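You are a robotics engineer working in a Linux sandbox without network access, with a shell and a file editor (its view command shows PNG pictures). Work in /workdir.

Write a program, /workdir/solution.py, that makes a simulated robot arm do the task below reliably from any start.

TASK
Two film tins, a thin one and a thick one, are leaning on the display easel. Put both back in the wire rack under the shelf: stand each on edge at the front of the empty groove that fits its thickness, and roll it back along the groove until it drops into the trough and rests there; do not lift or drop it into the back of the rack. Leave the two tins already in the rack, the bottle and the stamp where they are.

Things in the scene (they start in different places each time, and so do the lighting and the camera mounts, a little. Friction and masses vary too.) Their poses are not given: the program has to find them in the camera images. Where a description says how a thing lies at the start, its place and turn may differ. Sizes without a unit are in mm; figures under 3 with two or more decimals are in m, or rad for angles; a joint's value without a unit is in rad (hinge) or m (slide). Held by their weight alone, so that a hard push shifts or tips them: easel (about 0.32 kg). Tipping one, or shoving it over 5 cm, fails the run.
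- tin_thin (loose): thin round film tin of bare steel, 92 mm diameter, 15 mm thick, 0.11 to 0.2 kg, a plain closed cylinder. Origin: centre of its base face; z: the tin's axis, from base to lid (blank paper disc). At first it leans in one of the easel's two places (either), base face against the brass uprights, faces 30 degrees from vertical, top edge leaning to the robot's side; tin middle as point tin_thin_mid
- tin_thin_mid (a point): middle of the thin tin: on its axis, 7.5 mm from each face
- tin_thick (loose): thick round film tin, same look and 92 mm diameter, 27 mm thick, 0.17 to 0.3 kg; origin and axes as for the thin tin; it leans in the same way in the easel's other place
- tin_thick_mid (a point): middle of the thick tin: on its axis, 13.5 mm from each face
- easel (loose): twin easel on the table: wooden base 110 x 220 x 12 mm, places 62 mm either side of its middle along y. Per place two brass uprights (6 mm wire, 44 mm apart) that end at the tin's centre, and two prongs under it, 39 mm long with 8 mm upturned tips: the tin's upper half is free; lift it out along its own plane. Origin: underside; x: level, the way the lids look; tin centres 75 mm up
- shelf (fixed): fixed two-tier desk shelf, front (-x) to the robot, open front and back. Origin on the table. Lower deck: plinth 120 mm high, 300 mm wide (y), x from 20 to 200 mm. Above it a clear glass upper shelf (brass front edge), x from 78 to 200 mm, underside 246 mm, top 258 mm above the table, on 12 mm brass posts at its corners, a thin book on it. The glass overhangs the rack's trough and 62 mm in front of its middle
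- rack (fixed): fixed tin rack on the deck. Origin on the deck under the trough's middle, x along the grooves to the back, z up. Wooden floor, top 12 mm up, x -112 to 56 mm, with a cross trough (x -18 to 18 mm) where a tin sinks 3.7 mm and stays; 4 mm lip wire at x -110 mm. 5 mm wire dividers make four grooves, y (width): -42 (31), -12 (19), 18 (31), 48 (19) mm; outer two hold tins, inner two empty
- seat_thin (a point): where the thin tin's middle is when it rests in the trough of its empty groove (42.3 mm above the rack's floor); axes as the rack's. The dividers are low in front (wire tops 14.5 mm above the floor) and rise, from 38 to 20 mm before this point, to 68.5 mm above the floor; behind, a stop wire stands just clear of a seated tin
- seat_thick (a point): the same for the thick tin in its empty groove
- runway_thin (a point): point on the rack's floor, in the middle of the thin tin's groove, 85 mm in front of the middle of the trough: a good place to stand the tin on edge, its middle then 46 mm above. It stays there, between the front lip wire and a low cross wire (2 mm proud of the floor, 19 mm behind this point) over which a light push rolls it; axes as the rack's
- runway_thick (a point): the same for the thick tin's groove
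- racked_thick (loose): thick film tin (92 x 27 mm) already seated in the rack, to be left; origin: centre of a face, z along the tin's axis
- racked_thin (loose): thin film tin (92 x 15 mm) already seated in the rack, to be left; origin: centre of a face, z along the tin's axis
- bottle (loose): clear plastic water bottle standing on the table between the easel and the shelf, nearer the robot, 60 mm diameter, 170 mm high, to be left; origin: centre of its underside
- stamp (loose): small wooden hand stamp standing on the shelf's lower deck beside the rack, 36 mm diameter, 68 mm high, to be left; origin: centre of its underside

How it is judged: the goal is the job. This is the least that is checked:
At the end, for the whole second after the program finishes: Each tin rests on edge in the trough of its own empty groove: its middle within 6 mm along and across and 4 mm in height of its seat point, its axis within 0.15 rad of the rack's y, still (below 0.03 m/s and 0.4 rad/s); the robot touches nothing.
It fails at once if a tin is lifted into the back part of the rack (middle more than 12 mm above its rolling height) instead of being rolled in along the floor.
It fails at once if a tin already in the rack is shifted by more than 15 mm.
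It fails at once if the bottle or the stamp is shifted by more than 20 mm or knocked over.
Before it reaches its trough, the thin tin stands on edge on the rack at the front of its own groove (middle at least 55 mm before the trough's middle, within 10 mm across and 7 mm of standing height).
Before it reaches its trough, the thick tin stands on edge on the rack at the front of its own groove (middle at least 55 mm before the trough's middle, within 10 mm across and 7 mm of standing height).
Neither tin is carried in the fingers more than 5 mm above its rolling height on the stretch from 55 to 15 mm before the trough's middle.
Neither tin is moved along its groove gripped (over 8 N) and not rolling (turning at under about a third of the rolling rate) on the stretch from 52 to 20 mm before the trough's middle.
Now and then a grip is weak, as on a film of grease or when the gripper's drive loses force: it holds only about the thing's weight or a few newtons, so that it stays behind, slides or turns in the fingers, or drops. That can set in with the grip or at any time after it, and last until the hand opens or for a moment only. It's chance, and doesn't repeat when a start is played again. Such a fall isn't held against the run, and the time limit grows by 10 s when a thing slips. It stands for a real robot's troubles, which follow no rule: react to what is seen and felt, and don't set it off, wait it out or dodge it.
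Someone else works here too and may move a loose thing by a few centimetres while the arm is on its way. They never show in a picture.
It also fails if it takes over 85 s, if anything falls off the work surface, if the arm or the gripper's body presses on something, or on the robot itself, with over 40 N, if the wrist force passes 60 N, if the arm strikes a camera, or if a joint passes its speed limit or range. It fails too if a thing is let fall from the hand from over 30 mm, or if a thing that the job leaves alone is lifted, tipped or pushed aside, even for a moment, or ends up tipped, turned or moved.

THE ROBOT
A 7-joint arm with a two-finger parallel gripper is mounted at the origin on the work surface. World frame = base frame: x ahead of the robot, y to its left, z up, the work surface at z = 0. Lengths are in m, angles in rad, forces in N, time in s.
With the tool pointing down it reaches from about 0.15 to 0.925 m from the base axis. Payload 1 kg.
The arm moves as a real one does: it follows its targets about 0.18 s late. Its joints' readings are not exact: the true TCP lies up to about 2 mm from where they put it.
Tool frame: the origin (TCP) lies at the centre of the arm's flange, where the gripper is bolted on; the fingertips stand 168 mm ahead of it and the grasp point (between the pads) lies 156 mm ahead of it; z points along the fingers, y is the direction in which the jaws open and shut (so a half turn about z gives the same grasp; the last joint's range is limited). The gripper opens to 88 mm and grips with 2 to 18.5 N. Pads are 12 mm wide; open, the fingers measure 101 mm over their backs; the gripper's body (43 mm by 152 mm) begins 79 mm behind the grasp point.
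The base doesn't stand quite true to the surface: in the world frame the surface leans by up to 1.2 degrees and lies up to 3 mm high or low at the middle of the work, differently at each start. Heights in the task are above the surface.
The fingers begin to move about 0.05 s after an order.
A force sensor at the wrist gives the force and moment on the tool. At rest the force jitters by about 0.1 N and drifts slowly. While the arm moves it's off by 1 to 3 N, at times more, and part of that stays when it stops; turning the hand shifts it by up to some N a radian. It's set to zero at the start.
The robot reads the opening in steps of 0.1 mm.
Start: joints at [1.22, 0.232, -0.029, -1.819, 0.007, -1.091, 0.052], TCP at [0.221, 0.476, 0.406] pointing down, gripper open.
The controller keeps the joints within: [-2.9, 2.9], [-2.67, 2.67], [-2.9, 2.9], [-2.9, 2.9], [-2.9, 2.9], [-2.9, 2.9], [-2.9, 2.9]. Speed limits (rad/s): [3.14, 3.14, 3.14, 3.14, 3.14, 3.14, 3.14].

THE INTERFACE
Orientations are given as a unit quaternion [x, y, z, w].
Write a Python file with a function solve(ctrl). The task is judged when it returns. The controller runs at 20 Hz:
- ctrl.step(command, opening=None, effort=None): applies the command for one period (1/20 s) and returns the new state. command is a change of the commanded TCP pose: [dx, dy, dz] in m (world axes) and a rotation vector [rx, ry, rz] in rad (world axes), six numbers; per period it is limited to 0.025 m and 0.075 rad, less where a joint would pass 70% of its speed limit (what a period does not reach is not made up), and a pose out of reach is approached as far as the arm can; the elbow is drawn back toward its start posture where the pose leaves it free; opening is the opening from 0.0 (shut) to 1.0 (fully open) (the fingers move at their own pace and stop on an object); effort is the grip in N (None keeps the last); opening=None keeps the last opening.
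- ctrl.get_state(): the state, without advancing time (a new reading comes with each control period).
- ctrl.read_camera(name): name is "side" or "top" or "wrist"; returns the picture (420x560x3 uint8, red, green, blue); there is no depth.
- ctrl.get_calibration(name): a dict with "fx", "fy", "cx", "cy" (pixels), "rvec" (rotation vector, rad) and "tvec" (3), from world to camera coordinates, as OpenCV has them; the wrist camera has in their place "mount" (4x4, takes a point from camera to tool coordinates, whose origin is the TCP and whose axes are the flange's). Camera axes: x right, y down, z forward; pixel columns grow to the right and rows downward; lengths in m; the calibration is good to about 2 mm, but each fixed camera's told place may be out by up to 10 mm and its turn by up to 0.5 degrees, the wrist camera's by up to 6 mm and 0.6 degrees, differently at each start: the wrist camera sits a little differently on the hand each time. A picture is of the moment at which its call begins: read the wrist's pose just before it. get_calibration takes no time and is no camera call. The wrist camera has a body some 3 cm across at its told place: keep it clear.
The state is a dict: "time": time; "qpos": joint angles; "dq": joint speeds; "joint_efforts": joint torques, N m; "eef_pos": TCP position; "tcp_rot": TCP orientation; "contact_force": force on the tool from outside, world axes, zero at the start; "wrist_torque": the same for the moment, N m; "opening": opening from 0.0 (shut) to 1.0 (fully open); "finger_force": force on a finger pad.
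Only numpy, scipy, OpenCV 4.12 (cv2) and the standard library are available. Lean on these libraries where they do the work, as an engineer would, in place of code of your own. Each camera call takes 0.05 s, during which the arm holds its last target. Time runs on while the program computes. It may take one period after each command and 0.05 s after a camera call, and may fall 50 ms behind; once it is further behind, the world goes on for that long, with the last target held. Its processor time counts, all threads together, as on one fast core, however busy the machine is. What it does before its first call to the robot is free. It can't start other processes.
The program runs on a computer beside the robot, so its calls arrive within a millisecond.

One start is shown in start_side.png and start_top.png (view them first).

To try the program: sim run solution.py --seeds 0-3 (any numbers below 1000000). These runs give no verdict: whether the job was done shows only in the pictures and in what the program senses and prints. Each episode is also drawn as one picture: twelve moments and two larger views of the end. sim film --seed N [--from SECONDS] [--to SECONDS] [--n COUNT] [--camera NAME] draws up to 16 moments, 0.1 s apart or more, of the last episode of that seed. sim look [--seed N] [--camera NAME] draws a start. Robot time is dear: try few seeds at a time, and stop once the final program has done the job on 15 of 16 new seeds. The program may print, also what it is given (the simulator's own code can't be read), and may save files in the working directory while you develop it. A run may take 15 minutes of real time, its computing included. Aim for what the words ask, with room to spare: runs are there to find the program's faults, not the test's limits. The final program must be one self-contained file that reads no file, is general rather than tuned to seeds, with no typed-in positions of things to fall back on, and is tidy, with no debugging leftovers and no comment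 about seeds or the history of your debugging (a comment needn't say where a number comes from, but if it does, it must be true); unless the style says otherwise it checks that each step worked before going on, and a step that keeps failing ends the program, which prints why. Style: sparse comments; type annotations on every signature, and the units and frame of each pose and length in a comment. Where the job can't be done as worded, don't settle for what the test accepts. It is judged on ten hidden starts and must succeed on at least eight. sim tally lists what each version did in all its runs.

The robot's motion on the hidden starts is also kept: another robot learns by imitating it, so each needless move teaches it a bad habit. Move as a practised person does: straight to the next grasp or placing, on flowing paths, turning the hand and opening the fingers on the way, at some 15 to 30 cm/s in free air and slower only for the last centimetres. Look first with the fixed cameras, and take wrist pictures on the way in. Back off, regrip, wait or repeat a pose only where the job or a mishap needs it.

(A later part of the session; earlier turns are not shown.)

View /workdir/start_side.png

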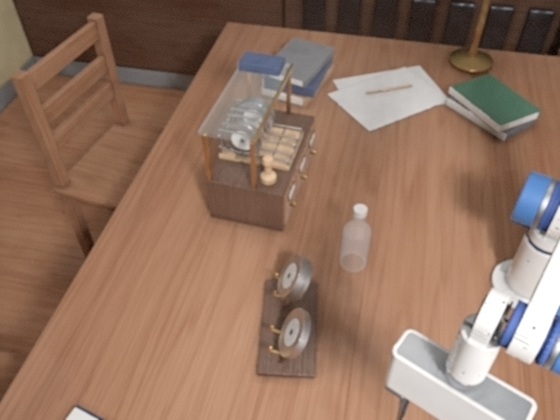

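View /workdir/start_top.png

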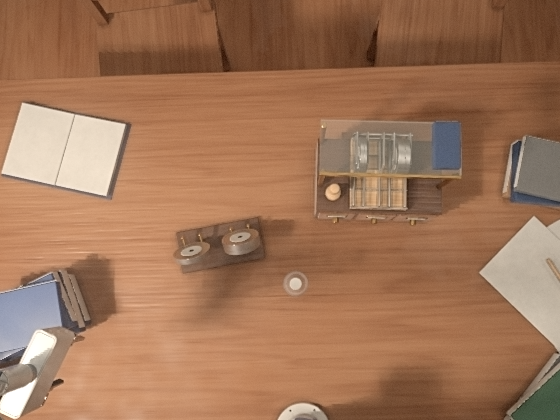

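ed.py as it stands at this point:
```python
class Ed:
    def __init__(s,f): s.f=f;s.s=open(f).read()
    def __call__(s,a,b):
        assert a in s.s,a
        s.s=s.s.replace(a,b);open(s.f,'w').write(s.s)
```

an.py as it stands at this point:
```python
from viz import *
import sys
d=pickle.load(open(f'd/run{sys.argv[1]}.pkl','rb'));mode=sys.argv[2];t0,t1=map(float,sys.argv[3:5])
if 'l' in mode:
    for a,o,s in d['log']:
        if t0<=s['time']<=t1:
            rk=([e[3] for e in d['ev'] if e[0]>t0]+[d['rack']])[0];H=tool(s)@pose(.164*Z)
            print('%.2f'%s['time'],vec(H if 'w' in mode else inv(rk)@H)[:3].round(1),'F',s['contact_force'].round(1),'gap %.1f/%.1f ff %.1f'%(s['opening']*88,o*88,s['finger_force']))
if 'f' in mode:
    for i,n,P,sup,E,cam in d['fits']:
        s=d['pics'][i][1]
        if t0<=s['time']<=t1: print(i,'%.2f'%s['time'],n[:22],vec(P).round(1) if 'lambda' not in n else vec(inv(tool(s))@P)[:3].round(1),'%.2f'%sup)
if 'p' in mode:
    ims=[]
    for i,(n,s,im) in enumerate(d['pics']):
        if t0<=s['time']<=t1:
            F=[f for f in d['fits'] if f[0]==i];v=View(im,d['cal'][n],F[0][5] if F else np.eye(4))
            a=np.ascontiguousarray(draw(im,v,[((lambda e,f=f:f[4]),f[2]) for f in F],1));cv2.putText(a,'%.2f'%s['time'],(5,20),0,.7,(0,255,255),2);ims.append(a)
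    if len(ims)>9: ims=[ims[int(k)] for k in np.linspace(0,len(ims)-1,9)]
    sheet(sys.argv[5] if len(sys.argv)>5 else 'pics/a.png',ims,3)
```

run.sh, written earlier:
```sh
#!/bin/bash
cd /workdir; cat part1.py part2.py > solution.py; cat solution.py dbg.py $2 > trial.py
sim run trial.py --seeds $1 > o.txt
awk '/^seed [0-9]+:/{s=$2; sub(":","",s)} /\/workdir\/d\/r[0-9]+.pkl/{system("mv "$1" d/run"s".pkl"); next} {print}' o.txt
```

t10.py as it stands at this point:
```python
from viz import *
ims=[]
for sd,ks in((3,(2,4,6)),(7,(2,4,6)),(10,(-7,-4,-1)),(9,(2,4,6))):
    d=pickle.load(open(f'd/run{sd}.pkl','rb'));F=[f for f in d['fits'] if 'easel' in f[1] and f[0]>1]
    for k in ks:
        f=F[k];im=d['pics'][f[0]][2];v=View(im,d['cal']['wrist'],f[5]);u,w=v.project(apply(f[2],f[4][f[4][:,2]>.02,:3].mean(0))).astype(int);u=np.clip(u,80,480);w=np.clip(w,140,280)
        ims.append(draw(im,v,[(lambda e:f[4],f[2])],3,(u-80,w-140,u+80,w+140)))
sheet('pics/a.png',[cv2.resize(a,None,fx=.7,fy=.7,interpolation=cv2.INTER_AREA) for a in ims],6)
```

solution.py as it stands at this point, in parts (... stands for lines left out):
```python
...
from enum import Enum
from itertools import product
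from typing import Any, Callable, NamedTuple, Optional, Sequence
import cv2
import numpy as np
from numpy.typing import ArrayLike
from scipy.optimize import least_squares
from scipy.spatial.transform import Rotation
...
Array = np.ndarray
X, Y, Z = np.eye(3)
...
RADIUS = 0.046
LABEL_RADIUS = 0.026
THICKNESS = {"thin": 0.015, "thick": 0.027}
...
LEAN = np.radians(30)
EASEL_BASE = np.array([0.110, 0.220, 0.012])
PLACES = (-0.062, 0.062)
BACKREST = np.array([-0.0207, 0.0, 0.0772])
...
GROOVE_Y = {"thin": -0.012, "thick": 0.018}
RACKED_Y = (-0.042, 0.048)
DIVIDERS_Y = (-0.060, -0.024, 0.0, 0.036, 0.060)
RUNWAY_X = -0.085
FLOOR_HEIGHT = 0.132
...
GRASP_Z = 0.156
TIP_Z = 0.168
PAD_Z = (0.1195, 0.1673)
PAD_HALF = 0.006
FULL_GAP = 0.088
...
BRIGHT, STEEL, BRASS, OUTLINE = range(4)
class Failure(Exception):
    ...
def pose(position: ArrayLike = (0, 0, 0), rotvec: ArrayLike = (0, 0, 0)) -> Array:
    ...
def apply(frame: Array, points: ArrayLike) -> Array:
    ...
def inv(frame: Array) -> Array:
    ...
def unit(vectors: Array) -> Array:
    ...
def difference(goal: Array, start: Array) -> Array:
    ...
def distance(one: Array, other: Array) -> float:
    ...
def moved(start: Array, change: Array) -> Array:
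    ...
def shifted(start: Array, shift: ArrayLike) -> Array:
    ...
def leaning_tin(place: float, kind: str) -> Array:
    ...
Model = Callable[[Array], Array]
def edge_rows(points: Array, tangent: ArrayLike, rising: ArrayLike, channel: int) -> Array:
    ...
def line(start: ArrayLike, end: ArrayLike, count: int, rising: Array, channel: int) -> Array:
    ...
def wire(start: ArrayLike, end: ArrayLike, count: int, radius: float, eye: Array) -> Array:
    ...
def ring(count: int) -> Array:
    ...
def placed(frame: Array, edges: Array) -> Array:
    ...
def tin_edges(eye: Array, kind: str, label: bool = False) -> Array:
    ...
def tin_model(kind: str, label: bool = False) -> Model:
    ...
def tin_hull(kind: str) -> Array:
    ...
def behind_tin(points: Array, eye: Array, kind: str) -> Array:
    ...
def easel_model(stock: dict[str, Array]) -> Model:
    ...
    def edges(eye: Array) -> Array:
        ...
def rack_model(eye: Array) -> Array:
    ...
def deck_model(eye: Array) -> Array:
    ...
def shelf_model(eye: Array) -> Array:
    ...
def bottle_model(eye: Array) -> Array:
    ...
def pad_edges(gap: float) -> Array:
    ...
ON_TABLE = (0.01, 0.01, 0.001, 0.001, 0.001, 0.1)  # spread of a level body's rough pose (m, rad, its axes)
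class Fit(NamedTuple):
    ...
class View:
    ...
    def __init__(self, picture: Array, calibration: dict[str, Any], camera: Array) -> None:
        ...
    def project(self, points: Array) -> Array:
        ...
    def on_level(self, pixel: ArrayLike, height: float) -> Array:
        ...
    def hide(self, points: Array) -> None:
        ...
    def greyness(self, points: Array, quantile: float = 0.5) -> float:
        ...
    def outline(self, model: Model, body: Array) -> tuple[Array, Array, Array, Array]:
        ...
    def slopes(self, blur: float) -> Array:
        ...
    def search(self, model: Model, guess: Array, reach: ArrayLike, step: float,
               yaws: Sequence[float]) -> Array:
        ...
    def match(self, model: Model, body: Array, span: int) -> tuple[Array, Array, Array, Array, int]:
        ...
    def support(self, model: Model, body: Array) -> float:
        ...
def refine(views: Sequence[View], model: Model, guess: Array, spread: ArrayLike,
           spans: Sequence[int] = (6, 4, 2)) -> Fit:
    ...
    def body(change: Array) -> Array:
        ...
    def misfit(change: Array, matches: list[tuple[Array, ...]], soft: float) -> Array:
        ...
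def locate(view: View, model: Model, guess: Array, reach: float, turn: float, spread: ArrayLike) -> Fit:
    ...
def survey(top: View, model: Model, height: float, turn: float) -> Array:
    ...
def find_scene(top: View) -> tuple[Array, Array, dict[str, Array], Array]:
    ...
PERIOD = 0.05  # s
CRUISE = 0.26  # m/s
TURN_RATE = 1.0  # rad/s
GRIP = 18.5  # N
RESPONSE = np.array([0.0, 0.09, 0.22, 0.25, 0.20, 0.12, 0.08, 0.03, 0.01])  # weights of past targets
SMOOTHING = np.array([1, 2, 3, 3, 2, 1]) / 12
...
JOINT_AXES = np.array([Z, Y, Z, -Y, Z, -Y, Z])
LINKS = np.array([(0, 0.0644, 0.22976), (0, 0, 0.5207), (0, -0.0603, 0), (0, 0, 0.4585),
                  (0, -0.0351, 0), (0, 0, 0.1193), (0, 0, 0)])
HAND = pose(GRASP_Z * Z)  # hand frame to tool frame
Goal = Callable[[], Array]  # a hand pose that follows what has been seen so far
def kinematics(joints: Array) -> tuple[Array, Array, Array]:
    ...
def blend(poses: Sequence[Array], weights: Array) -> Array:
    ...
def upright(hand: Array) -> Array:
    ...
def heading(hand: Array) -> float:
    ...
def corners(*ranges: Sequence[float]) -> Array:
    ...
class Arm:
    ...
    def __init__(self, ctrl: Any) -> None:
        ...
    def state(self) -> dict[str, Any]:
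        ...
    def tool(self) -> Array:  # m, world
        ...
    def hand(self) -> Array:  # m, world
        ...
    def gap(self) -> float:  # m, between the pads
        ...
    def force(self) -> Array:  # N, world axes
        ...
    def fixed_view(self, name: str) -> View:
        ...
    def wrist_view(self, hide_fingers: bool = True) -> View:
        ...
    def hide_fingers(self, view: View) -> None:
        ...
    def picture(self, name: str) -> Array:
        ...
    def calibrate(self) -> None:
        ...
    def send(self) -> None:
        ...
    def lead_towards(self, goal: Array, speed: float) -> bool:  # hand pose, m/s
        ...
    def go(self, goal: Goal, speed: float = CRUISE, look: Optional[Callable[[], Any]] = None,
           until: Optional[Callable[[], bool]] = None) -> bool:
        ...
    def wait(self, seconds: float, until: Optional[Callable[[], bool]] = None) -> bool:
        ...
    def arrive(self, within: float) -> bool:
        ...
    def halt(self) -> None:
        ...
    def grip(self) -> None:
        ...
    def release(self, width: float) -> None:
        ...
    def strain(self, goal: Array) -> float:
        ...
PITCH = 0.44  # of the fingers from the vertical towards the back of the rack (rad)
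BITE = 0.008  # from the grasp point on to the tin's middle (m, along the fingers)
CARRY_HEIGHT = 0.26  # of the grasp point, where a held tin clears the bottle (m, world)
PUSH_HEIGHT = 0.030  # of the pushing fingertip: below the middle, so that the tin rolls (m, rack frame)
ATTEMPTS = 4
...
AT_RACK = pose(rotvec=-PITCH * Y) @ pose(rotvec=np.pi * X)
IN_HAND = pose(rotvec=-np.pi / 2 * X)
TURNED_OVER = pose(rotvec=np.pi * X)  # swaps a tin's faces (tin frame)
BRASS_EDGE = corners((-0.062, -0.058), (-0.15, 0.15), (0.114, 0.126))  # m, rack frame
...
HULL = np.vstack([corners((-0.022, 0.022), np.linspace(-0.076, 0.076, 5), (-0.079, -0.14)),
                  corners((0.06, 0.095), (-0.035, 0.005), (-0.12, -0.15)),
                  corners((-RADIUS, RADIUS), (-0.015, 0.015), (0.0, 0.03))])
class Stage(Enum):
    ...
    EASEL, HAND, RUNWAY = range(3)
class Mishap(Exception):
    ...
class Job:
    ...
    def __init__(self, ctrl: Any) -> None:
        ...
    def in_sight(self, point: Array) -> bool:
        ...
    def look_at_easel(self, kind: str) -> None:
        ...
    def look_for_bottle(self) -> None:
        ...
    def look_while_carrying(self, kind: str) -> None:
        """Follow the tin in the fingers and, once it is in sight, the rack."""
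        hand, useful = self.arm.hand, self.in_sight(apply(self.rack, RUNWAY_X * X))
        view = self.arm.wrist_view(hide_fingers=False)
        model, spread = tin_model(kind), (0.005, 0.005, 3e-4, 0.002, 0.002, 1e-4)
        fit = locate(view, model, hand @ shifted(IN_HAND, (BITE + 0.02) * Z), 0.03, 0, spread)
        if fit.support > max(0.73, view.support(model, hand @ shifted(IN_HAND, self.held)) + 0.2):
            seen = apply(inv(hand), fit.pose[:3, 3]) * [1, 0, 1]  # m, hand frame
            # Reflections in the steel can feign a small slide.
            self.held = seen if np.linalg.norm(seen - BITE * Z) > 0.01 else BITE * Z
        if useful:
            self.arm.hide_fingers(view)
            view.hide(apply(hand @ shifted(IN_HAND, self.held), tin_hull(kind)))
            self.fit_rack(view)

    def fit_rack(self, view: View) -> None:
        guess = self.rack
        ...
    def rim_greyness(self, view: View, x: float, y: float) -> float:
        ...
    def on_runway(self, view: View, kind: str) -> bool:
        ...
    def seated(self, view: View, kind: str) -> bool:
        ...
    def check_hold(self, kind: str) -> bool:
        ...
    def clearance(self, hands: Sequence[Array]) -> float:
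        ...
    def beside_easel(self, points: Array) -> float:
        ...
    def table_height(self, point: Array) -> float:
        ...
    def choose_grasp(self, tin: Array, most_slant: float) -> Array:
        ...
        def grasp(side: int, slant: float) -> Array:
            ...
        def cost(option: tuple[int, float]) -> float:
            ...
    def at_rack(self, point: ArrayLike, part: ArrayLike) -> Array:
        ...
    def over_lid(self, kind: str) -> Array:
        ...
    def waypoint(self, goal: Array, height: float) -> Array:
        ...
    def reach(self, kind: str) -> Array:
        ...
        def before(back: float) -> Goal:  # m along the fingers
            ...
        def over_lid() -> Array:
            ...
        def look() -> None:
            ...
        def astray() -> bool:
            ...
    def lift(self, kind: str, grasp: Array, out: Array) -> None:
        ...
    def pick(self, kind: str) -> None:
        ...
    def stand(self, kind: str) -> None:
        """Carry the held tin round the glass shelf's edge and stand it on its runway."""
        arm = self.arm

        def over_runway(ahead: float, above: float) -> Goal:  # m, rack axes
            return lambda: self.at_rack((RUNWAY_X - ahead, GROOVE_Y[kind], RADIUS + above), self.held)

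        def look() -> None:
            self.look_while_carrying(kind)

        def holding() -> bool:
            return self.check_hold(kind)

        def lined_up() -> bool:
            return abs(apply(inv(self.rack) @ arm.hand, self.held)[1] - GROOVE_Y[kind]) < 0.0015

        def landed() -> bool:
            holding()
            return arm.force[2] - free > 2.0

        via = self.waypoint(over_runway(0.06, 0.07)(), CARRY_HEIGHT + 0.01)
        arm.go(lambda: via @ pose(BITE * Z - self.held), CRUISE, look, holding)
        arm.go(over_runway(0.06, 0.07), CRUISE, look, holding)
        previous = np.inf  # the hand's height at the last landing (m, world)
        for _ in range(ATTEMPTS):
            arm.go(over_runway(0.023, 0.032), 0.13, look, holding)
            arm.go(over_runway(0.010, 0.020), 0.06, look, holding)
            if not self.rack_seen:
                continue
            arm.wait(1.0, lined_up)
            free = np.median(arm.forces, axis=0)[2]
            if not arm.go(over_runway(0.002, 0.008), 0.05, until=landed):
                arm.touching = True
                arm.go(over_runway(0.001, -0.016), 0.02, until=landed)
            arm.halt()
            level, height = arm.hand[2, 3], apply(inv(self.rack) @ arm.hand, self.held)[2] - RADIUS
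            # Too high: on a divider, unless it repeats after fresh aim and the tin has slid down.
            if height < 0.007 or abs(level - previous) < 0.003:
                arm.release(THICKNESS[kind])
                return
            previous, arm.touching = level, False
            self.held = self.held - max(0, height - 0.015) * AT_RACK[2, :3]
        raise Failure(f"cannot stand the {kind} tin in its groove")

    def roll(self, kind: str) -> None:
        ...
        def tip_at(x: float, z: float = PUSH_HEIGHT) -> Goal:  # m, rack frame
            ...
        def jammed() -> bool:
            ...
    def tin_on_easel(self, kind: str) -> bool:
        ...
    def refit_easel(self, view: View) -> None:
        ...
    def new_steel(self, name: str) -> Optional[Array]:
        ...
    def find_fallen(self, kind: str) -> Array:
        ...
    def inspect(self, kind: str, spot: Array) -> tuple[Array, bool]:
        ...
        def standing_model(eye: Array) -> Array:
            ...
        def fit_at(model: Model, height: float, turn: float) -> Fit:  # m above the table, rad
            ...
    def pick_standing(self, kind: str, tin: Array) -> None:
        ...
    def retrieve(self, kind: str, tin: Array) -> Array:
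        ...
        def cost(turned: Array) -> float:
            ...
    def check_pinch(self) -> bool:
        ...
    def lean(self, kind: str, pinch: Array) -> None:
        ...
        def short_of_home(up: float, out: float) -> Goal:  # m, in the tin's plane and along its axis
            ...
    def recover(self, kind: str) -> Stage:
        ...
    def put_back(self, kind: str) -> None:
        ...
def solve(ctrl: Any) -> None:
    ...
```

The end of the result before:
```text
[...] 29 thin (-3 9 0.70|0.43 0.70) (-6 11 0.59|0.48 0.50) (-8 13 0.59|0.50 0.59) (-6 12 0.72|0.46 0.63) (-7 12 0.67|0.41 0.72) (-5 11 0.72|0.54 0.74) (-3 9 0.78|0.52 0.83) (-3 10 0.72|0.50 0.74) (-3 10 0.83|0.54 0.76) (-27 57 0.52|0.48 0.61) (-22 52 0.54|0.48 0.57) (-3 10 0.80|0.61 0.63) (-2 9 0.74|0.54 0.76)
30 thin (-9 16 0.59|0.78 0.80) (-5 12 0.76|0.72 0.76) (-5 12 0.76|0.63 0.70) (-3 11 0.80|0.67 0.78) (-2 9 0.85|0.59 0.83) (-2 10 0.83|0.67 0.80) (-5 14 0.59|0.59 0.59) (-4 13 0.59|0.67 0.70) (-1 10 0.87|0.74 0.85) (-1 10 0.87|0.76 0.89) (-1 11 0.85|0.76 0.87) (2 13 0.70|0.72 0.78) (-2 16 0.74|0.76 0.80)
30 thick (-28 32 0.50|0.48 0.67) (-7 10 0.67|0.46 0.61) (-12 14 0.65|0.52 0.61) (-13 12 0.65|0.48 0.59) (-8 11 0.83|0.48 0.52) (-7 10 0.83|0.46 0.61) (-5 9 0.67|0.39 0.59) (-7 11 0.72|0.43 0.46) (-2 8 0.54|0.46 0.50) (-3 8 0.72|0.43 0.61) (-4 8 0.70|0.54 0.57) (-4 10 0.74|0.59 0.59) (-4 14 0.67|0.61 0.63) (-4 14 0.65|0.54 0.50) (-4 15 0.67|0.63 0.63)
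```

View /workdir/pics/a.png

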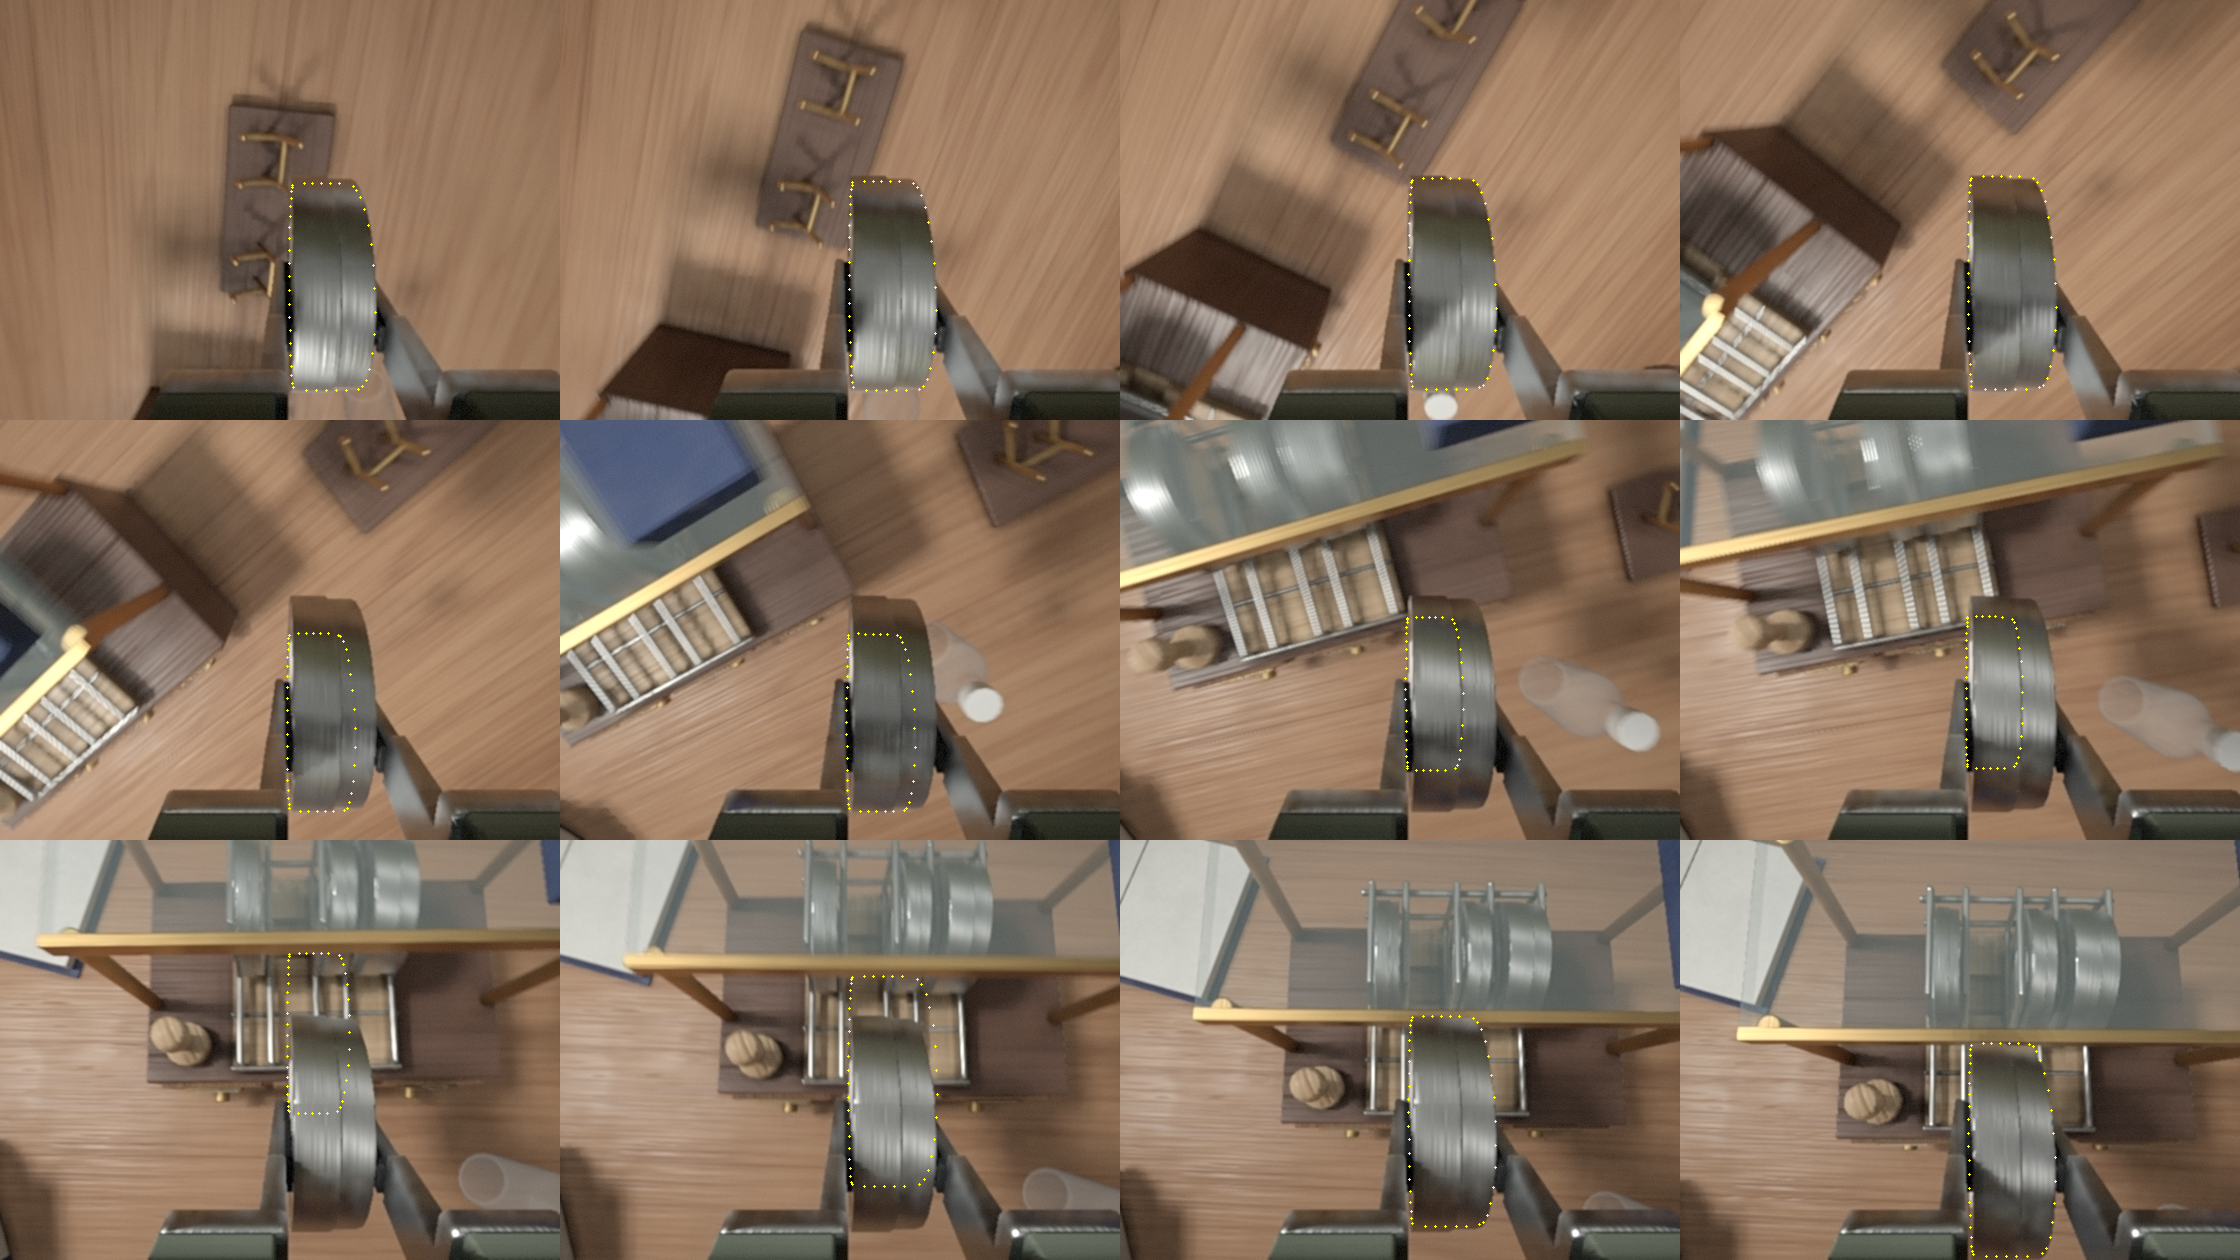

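```bash
cd /workdir && python3 - <<'E'
from ed import Ed
rep=Ed('part2.py')
rep('''        if fit.support > max(0.73, view.support(model, hand @ shifted(IN_HAND, self.held)) + 0.2):
            seen = apply(inv(hand), fit.pose[:3, 3]) * [1, 0, 1]  # m, hand frame
            # Reflections in the steel can feign a small slide.
            self.held = seen if np.linalg.norm(seen - BITE * Z) > 0.01 else BITE * Z
''','''        seen = apply(inv(hand), fit.pose[:3, 3]) * [1, 0, 1]  # m, hand frame
        # The lid's seam and reflections can feign a slide, so it must be large and plain to count.
        if np.linalg.norm(seen - BITE * Z) < 0.01:
            seen = BITE * Z
        on_pads = np.linalg.norm(seen - (TIP_Z - GRASP_Z) * Z) < RADIUS
        if on_pads and fit.support > 0.7 and np.linalg.norm(seen - self.held) > 0.003:
            unmoved = refine([view], model, hand @ shifted(IN_HAND, self.held), (0.002, 0.002, *spread[2:]), (4, 2))
            if fit.support > unmoved.support + 0.25:
                self.held = seen
''')
rep('''        def lined_up() -> bool:''','''        def bumped() -> bool:
            holding()
            return np.linalg.norm(arm.force - arm.forces[-1]) > 7

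        def lined_up() -> bool:''')
rep('''            arm.go(over_runway(0.023, 0.032), 0.13, look, holding)
            arm.go(over_runway(0.010, 0.020), 0.06, look, holding)
''','''            if (arm.go(over_runway(0.023, 0.032), 0.13, look, bumped)
                    or arm.go(over_runway(0.010, 0.020), 0.06, look, bumped)):
                arm.halt()
                arm.go(over_runway(0.06, 0.05), 0.1, look, holding)
                arm.arrive(0.005)
                continue
''')
E
cat > t19.py <<'E'
import pickle,numpy as np
for sd in (14,15,16,17,19,20,21,23,24,25,26,27,28,29,30,1005):
    d=pickle.load(open(f'd/run{sd}.pkl','rb'));ev=d['ev']
    if sd==14:print(d.keys())
    S=d['log'];S=[s if isinstance(s,dict) else [x for x in s if isinstance(x,dict)][0] for s in S]
    t=np.array([s['time'] for s in S]);F=np.array([s['contact_force'] for s in S]);D=np.r_[np.zeros(4),np.linalg.norm(F[4:]-F[:-4],axis=1)]
    print(sd,[D[(t>e[0]+1)&(t<n[0]-1)].max().round(1) for e,n in zip(ev,ev[1:]) if e[1]=='stand' and n[1]=='roll'])
E
python3 t19.py; ./run.sh 1005; ./run.sh 14 fb.py; ./run.sh 15 fa.py;  ./run.sh 16 fd.py; cat fd.py fc.py
```

```text
dict_keys(['log', 'pics', 'ev', 'fits', 'cal', 'mount', 'rack'])
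14 [np.float64(2.8), np.float64(2.3)]
15 [np.float64(1.8), np.float64(2.0)]
16 [np.float64(3.1), np.float64(2.9)]
17 [np.float64(2.3), np.float64(2.7)]
19 [np.float64(3.6), np.float64(2.1)]
20 [np.float64(2.8), np.float64(3.0)]
21 [np.float64(2.2), np.float64(2.7)]
23 [np.float64(2.6), np.float64(2.4)]
24 [np.float64(2.7), np.float64(2.3)]
25 [np.float64(2.4), np.float64(2.8)]
26 [np.float64(2.2), np.float64(3.1)]
27 [np.float64(3.2), np.float64(3.2)]
28 [np.float64(2.3), np.float64(2.6)]
29 [np.float64(3.3), np.float64(2.7)]
30 [np.float64(3.1), np.float64(2.6)]
1005 [np.float64(3.1), np.float64(28.6)]
seed 1005: ran (25.88 s, 0.33 s of it while the program computed)
  peaks : {'wrist_N': 7.27, 'joint_speed': 0.45}
     release [-85.2 -11.7  44.3] held [0. 0. 8.] dF [-1.7 -0.6  6.2]
     release [-86.6  17.6  49.1] held [0. 0. 8.] dF [-1.7 -0.6  4.5]
    Both tins rest in their troughs.
    [(0.48, 'pick', ['thin']), (5.98, 'stand', ['thin']), (9.78, 'roll', ['thin']), (12.68, 'pick', ['thick']), (17.23, 'stand', ['thick']), (21.13, 'roll', ['thick'])]
1 run
seed 14: ran (43.23 s, 0.47 s of it while the program computed)
  peaks : {'wrist_N': 8.6, 'joint_speed': 0.48}
    fault at 5.1583
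    Mishap: the thin tin is not in the fingers
     release [-162.1  453.5  -43.9] held [ 1. -0. 22.] dF [-2.1  0.8  4.3]
     release [-86.4 -12.5  48.5] held [0. 0. 8.] dF [-1.2  0.7  4.5]
     release [-86.   17.4  48.2] held [0. 0. 8.] dF [-1.9  0.4  3.6]
    Both tins rest in their troughs.
    [(0.56, 'pick', ['thin']), (4.61, 'stand', ['thin']), (5.66, 'recover', ['thin']), (5.86, 'find_fallen', ['thin']), (6.46, 'inspect', ['thin']), (7.83, 'retrieve', ['thin']), (14.07, 'lean', ['thin']), (18.32, 'tin_on_easel', ['thin']), (20.32, 'pick', ['thin']), (23.32, 'stand', ['thin']), (27.07, 'roll', ['thin']), (29.98, 'pick', ['thick']), (34.83, 'stand', ['thick']), (38.48, 'roll', ['thick'])]
1 run
seed 15: ran (29.87 s, 0.42 s of it while the program computed)
  peaks : {'wrist_N': 5.57, 'joint_speed': 0.46}
    fault at 5.1667
    Mishap: the thick tin is not in the fingers
     release [-86.8  18.1  50. ] held [0. 0. 8.] dF [-1.1 -0.1  2.7]
     release [-86.1 -12.3  49.8] held [0. 0. 8.] dF [-0.4  0.   4.3]
    Both tins rest in their troughs.
    [(0.52, 'pick', ['thick']), (6.12, 'recover', ['thick']), (6.17, 'tin_on_easel', ['thick']), (6.92, 'pick', ['thick']), (9.92, 'stand', ['thick']), (13.67, 'roll', ['thick']), (16.62, 'pick', ['thin']), (21.37, 'stand', ['thin']), (25.17, 'roll', ['thin'])]
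1 run
seed 16: ran (27.83 s, 0.48 s of it while the program computed)
  peaks : {'wrist_N': 7.53, 'joint_speed': 0.5}
    fault at 7.4833
     release [-86.  -12.6  42.7] held [-8.  0. 35.] dF [-0.8  0.3  4.2]
     release [-85.5  18.2  47.8] held [0. 0. 8.] dF [-0.5  0.3  4.5]
    Both tins rest in their troughs.
    [(0.53, 'pick', ['thin']), (4.53, 'stand', ['thin']), (11.13, 'roll', ['thin']), (14.08, 'pick', ['thick']), (19.08, 'stand', ['thick']), (23.08, 'roll', ['thick'])]
1 run

def _fault(s,o,e):
    st=s.c.get_state();t=st['time'];ev=[x for x in s.ev if x[1]=='stand']
    if st['finger_force']>15 and not hasattr(s,'tg'): s.tg=t
    if ev and not hasattr(s,'t0') and (t>ev[0][0]+2.9): s.t0=t;s.o=st['opening'];print('fault at',t)
    if hasattr(s,'t0') and t<s.t0+0.3 and o==0: return s.o+.03,2
    return o,e

def _fault(s,o,e):
    st=s.c.get_state();t=st['time'];ev=[x for x in s.ev if x[1]=='stand']
    if st['finger_force']>15 and not hasattr(s,'tg'): s.tg=t
    if ev and not hasattr(s,'t0') and (t>ev[0][0]+.0): s.t0=t;s.o=st['opening'];print('fault at',t)
    if hasattr(s,'t0') and t<s.t0+0.45 and o==0: return s.o+.2,2
    return o,e
```

```bash
cd /workdir && cat > fg.py <<'E'

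_lw=Job.look_while_carrying
def _l(self,kind):
    _lw(self,kind)
    t=self.arm.state['time']
    if kind=='thick' and self.rack_seen and distance(self.arm.hand,self.at_rack((-.145,.018,.116),np.zeros(3)))<.07 and not hasattr(self,'_t'):self._t=t;print('false held at',t)
    if hasattr(self,'_t') and t<self._t+1.2:self.held=np.array([-.025,0,.063])
Job.look_while_carrying=_l
E
./run.sh 1005 fg.py; ./run.sh 17-18 fc.py; python3 -m pyflakes solution.py; awk 'length>120' solution.py
```

```text
seed 1005: ran (28.06 s, 0.56 s of it while the program computed)
  peaks : {'wrist_N': 17.11, 'joint_speed': 0.45}
     release [-85.3 -11.8  45.1] held [0. 0. 8.] dF [-1.  -0.4  5.1]
    false held at 19.5417
     release [-107.4   17.4   73.1] held [-25.   0.  63.] dF [-14.9  -0.7   4.1]
    Mishap: the thick tin does not stand on its runway
    Stopped: there is no room for the hand at the fallen thick tin
    [(0.54, 'pick', ['thin']), (6.09, 'stand', ['thin']), (9.94, 'roll', ['thin']), (12.84, 'pick', ['thick']), (17.39, 'stand', ['thick']), (22.04, 'roll', ['thick']), (23.04, 'recover', ['thick']), (24.14, 'find_fallen', ['thick']), (25.24, 'inspect', ['thick']), (26.64, 'pick_standing', ['thick'])]
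1 run
seed 17: ran (15.99 s, 0.39 s of it while the program computed)
  peaks : {'wrist_N': 5.4, 'joint_speed': 0.45}
    fault at 6.0917
    Mishap: the thin tin is not in the fingers
    Stopped: the fallen thin tin is not to be seen at rest on the table within reach
    [(0.54, 'pick', ['thin']), (6.09, 'stand', ['thin']), (6.24, 'recover', ['thin']), (6.29, 'tin_on_easel', ['thin']), (7.29, 'find_fallen', ['thin'])]
seed 18: ran (14.29 s, 0.39 s of it while the program computed)
  peaks : {'wrist_N': 2.95, 'joint_speed': 0.47}
    fault at 4.3917
    Mishap: the thick tin is not in the fingers
    Stopped: the fallen thick tin is not to be seen at rest on the table within reach
    [(0.54, 'pick', ['thick']), (4.39, 'stand', ['thick']), (4.54, 'recover', ['thick']), (4.59, 'tin_on_easel', ['thick']), (5.64, 'find_fallen', ['thick'])]
2 run
```

```bash
cd /workdir && python3 an.py 1005 f 19 22.5 | tail -70; sim film --seed 17 --from 5.8 --to 10 --n 12; sim film --seed 18 --from 4.2 --to 8.5 --n 12
```

```text
40 19.09 tin_model.<locals>.<la [-27.5   0.  190.4] 0.57
40 19.09 deck_model [597.4 213.7 134.1   0.2   0.6  34.5] 0.29
40 19.09 rack_model [595.3 227.2 132.6   0.1   0.6  41.1] 0.78
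41 19.39 tin_model.<locals>.<la [-26.1  -0.5 217.6] 0.91
41 19.39 deck_model [595.8 215.3 132.2   0.1   0.6  23.7] 0.41
41 19.39 rack_model [596.2 227.8 132.6  -0.1   0.7  42. ] 0.68
42 19.49 tin_model.<locals>.<la [-26.4  -0.4 218.6] 0.78
42 19.49 deck_model [596.7 216.8 130.1  -0.1   0.7  38.7] 0.41
42 19.49 rack_model [596.4 227.7 132.7  -0.1   0.7  43.6] 0.68
43 19.79 tin_model.<locals>.<la [ 26.5   0.1 217.5] 0.57
43 19.79 deck_model [596.9 215.5 131.2  -0.1   0.7  40.4] 0.57
43 19.79 rack_model [597.4 224.2 132.8  -0.3   0.9  38.9] 0.84
44 19.94 tin_model.<locals>.<la [ 15.    0.1 181. ] 0.57
44 19.94 deck_model [597.8 214.4 131.8  -0.3   0.9  39.1] 0.57
44 19.94 rack_model [597.6 222.8 132.9  -0.7   1.1  37.2] 0.78
45 20.34 tin_model.<locals>.<la [ -2.7  -0.  165.9] 0.80
45 20.34 tin_model.<locals>.<la [-30.5  -0.2 227.2] 0.54
45 20.34 deck_model [597.9 214.1 130.3  -0.7   1.1  38.3] 0.61
45 20.34 rack_model [596.7 222.6 133.   -1.    1.2  35.1] 0.98
46 20.44 tin_model.<locals>.<la [ -2.9  -0.  166.2] 0.78
46 20.44 tin_model.<locals>.<la [-25.8  -0.2 219.3] 0.61
46 20.44 deck_model [597.  214.2 131.2  -1.    1.2  37.8] 0.58
46 20.44 rack_model [596.5 222.3 133.   -1.2   1.3  33.2] 0.71
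47 20.74 tin_model.<locals>.<la [ -2.7  -0.  165.9] 0.83
47 20.74 tin_model.<locals>.<la [-26.5  -0.2 219.6] 0.65
47 20.74 deck_model [596.8 214.3 131.4  -1.2   1.3  37.8] 0.68
47 20.74 rack_model [596.9 222.7 131.5  -1.5   1.5  33.2] 0.74
48 21.24 tin_model.<locals>.<la [ 15.   -0.1 167.3] 0.54
48 21.24 deck_model [597.2 214.2 131.3  -1.5   1.5  36.1] 0.61
48 21.24 rack_model [597.5 222.4 131.6  -1.8   1.6  30.8] 0.75
49 21.54 tin_model.<locals>.<la [ 11.5   0.2 172.3] 0.57
49 21.54 deck_model [597.7 214.3 130.8  -1.8   1.6  38.4] 0.71
49 21.54 rack_model [598.3 222.4 130.9  -2.1   1.8  29.1] 0.68
picture: /workdir/pics/part_3_17.png
picture: /workdir/pics/part_4_18.png
```

View /workdir/pics/part_3_17.png

View /workdir/pics/part_4_18.png

```bash
cd /workdir && python3 an.py 1005 l 19.5 22.3
```

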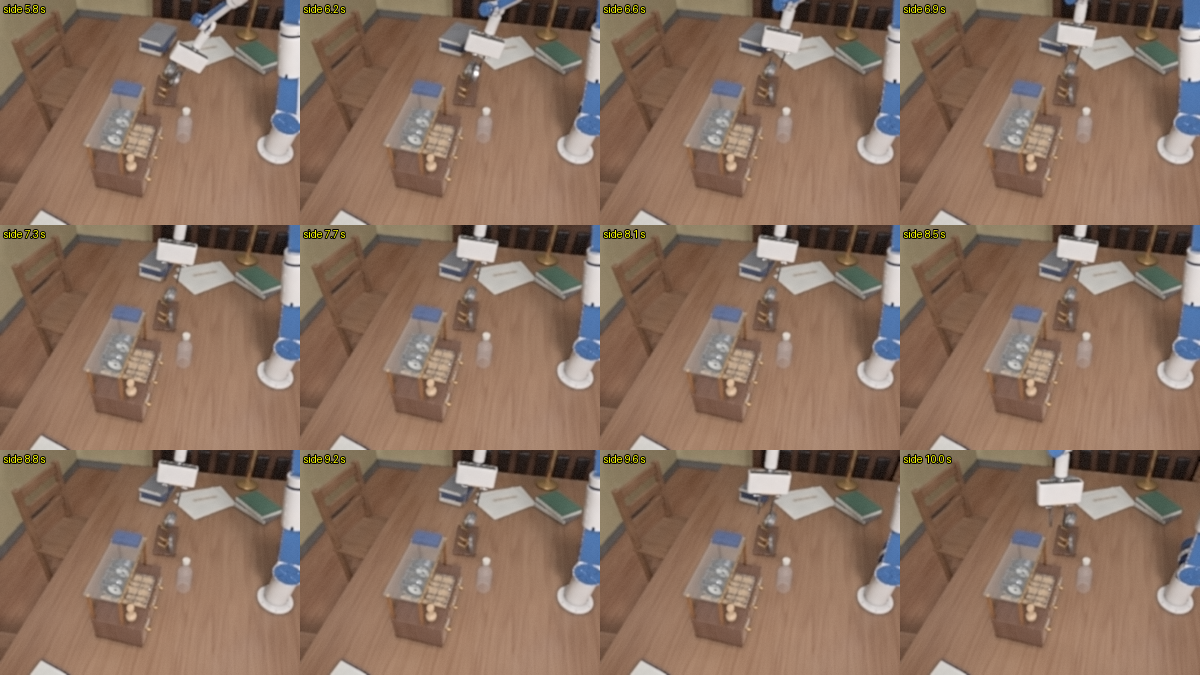

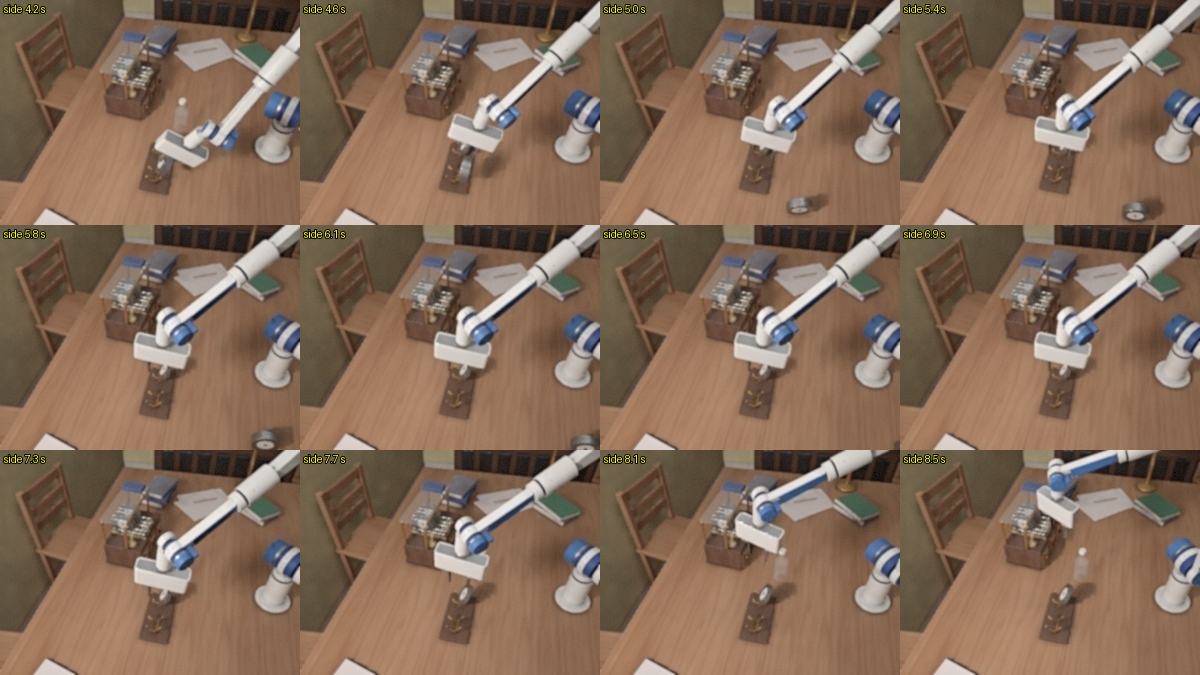

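```text
19.59 [-147.4  -22.6  119.6] F [ 0.4  2.  -2. ] gap 26.8/0.0 ff 18.5
19.64 [-146.8  -12.4  118.9] F [ 0.1  0.6 -2.3] gap 26.8/0.0 ff 18.5
19.69 [-145.6   -2.4  118.1] F [ 1.   0.7 -1.7] gap 26.8/0.0 ff 18.5
19.74 [-144.2    5.8  116.8] F [ 0.5  1.5 -2.8] gap 26.8/0.0 ff 18.5
19.79 [-142.2   11.7  116. ] F [ 1.4  1.6 -2.4] gap 26.8/0.0 ff 18.5
19.89 [-135.6   18.   117.9] F [-0.1  1.1 -2.7] gap 26.8/0.0 ff 18.5
19.94 [-130.8   19.5  121.1] F [ 0.6  0.7 -2.2] gap 26.8/0.0 ff 18.5
20.04 [-121.1   19.7  129.1] F [ 0.6  0.4 -1.8] gap 26.8/0.0 ff 18.5
20.09 [-116.9   19.5  132.5] F [ 0.9  0.7 -2.2] gap 26.8/0.0 ff 18.5
20.14 [-113.4   19.1  134.8] F [ 0.8  0.3 -2.1] gap 26.8/0.0 ff 18.5
20.19 [-110.4   18.6  135.7] F [ 0.3  0.  -2.2] gap 26.8/0.0 ff 18.5
20.24 [-107.8   18.   135.6] F [ 0.5  0.1 -2.3] gap 26.8/0.0 ff 18.5
20.29 [-107.9   17.8  133.4] F [-12.3   0.2   1.7] gap 26.8/0.0 ff 18.5
20.34 [-108.1   17.8  130.6] F [-14.1   0.3   0.9] gap 26.8/0.0 ff 18.5
20.44 [-108.2   17.7  129.3] F [-4.2  0.8 -3.7] gap 26.8/0.0 ff 18.5
20.54 [-108.2   17.4  130. ] F [-2.   0.6 -3. ] gap 26.8/0.0 ff 18.5
20.59 [-108.3   17.3  130.3] F [-0.4  0.4 -3.3] gap 26.8/0.0 ff 18.5
20.64 [-108.5   17.1  131.3] F [ 0.8  0.4 -2.9] gap 26.8/0.0 ff 18.5
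20.69 [-109.9   17.   132.9] F [-0.   0.  -3.7] gap 26.8/0.0 ff 18.5
20.74 [-111.8   17.2  135.8] F [ 0.9  0.  -2.6] gap 26.8/0.0 ff 18.5
20.84 [-119.6   17.5  142.1] F [ 0.9  0.5 -2.6] gap 26.8/0.0 ff 18.5
20.89 [-123.5   17.5  144.8] F [ 0.3  0.1 -2.6] gap 26.8/0.0 ff 18.5
20.94 [-127.3   17.4  147.3] F [ 0.4  0.6 -2.4] gap 26.8/0.0 ff 18.5
20.99 [-131.1   17.4  149.5] F [-0.1  1.  -2.2] gap 26.8/0.0 ff 18.5
21.04 [-134.8   17.4  151.8] F [-0.3  0.4 -2.9] gap 26.8/0.0 ff 18.5
21.09 [-138.1   17.3  153.7] F [ 0.1  0.3 -2.4] gap 26.8/0.0 ff 18.5
21.14 [-140.8   17.4  155.3] F [ 0.6  0.7 -1.8] gap 26.8/0.0 ff 18.5
21.19 [-142.8   17.4  156.4] F [ 0.7  0.7 -2.5] gap 26.8/0.0 ff 18.5
21.24 [-144.2   17.5  157.1] F [ 0.5  1.  -2.4] gap 26.8/0.0 ff 18.5
21.34 [-144.9   17.2  157.3] F [ 0.4  0.7 -2.4] gap 26.8/0.0 ff 18.5
21.39 [-144.9   16.8  156.8] F [ 0.1  0.5 -2.4] gap 26.8/0.0 ff 18.5
21.44 [-143.8   16.5  155.7] F [-0.1  0.6 -2.6] gap 26.8/0.0 ff 18.5
21.49 [-141.1   16.6  154.2] F [-0.3 -0.  -2.3] gap 26.8/0.0 ff 18.5
21.54 [-136.9   16.8  152.3] F [-0.4  0.1 -2.2] gap 26.8/0.0 ff 18.5
21.64 [-125.3   17.8  146.9] F [ 0.1  0.2 -2.5] gap 26.8/0.0 ff 18.5
21.69 [-120.2   18.   143.9] F [ 0.4  0.7 -2.3] gap 26.8/0.0 ff 18.5
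21.74 [-115.7   18.1  141.3] F [-0.2  1.  -2.8] gap 26.8/0.0 ff 18.5
21.79 [-111.9   18.   139. ] F [ 0.8  0.8 -2.8] gap 26.8/0.0 ff 18.5
21.84 [-108.4   17.8  136.8] F [ 0.7  1.1 -3. ] gap 26.8/0.0 ff 18.5
21.89 [-107.8   17.5  133.5] F [-14.6  -0.    1.8] gap 26.8/0.0 ff 18.5
21.94 [-108.1   17.8  130. ] F [-18.9  -0.3   1.4] gap 26.8/47.0 ff 18.5
21.99 [-103.4   18.6  131.1] F [-0.7  0.2 -1. ] gap 30.8/47.0 ff 0.0
22.04 [-102.1   17.8  132.8] F [ 1.1  0.8 -0. ] gap 38.4/47.0 ff 0.0
22.09 [-102.6   17.2  133.6] F [ 0.5  0.6 -0.2] gap 44.0/47.0 ff 0.0
22.14 [-103.3   17.   134.2] F [0.4 0.4 0.3] gap 46.0/47.0 ff 0.0
22.19 [-103.8   17.3  134.6] F [0.4 0.7 0.3] gap 46.6/47.0 ff 0.0
22.24 [-104.9   17.5  133.7] F [ 0.4  0.6 -0.1] gap 46.9/47.0 ff 0.0
22.29 [-106.5   17.6  131.7] F [0.4 0.4 0.6] gap 47.0/47.0 ff 0.0
```

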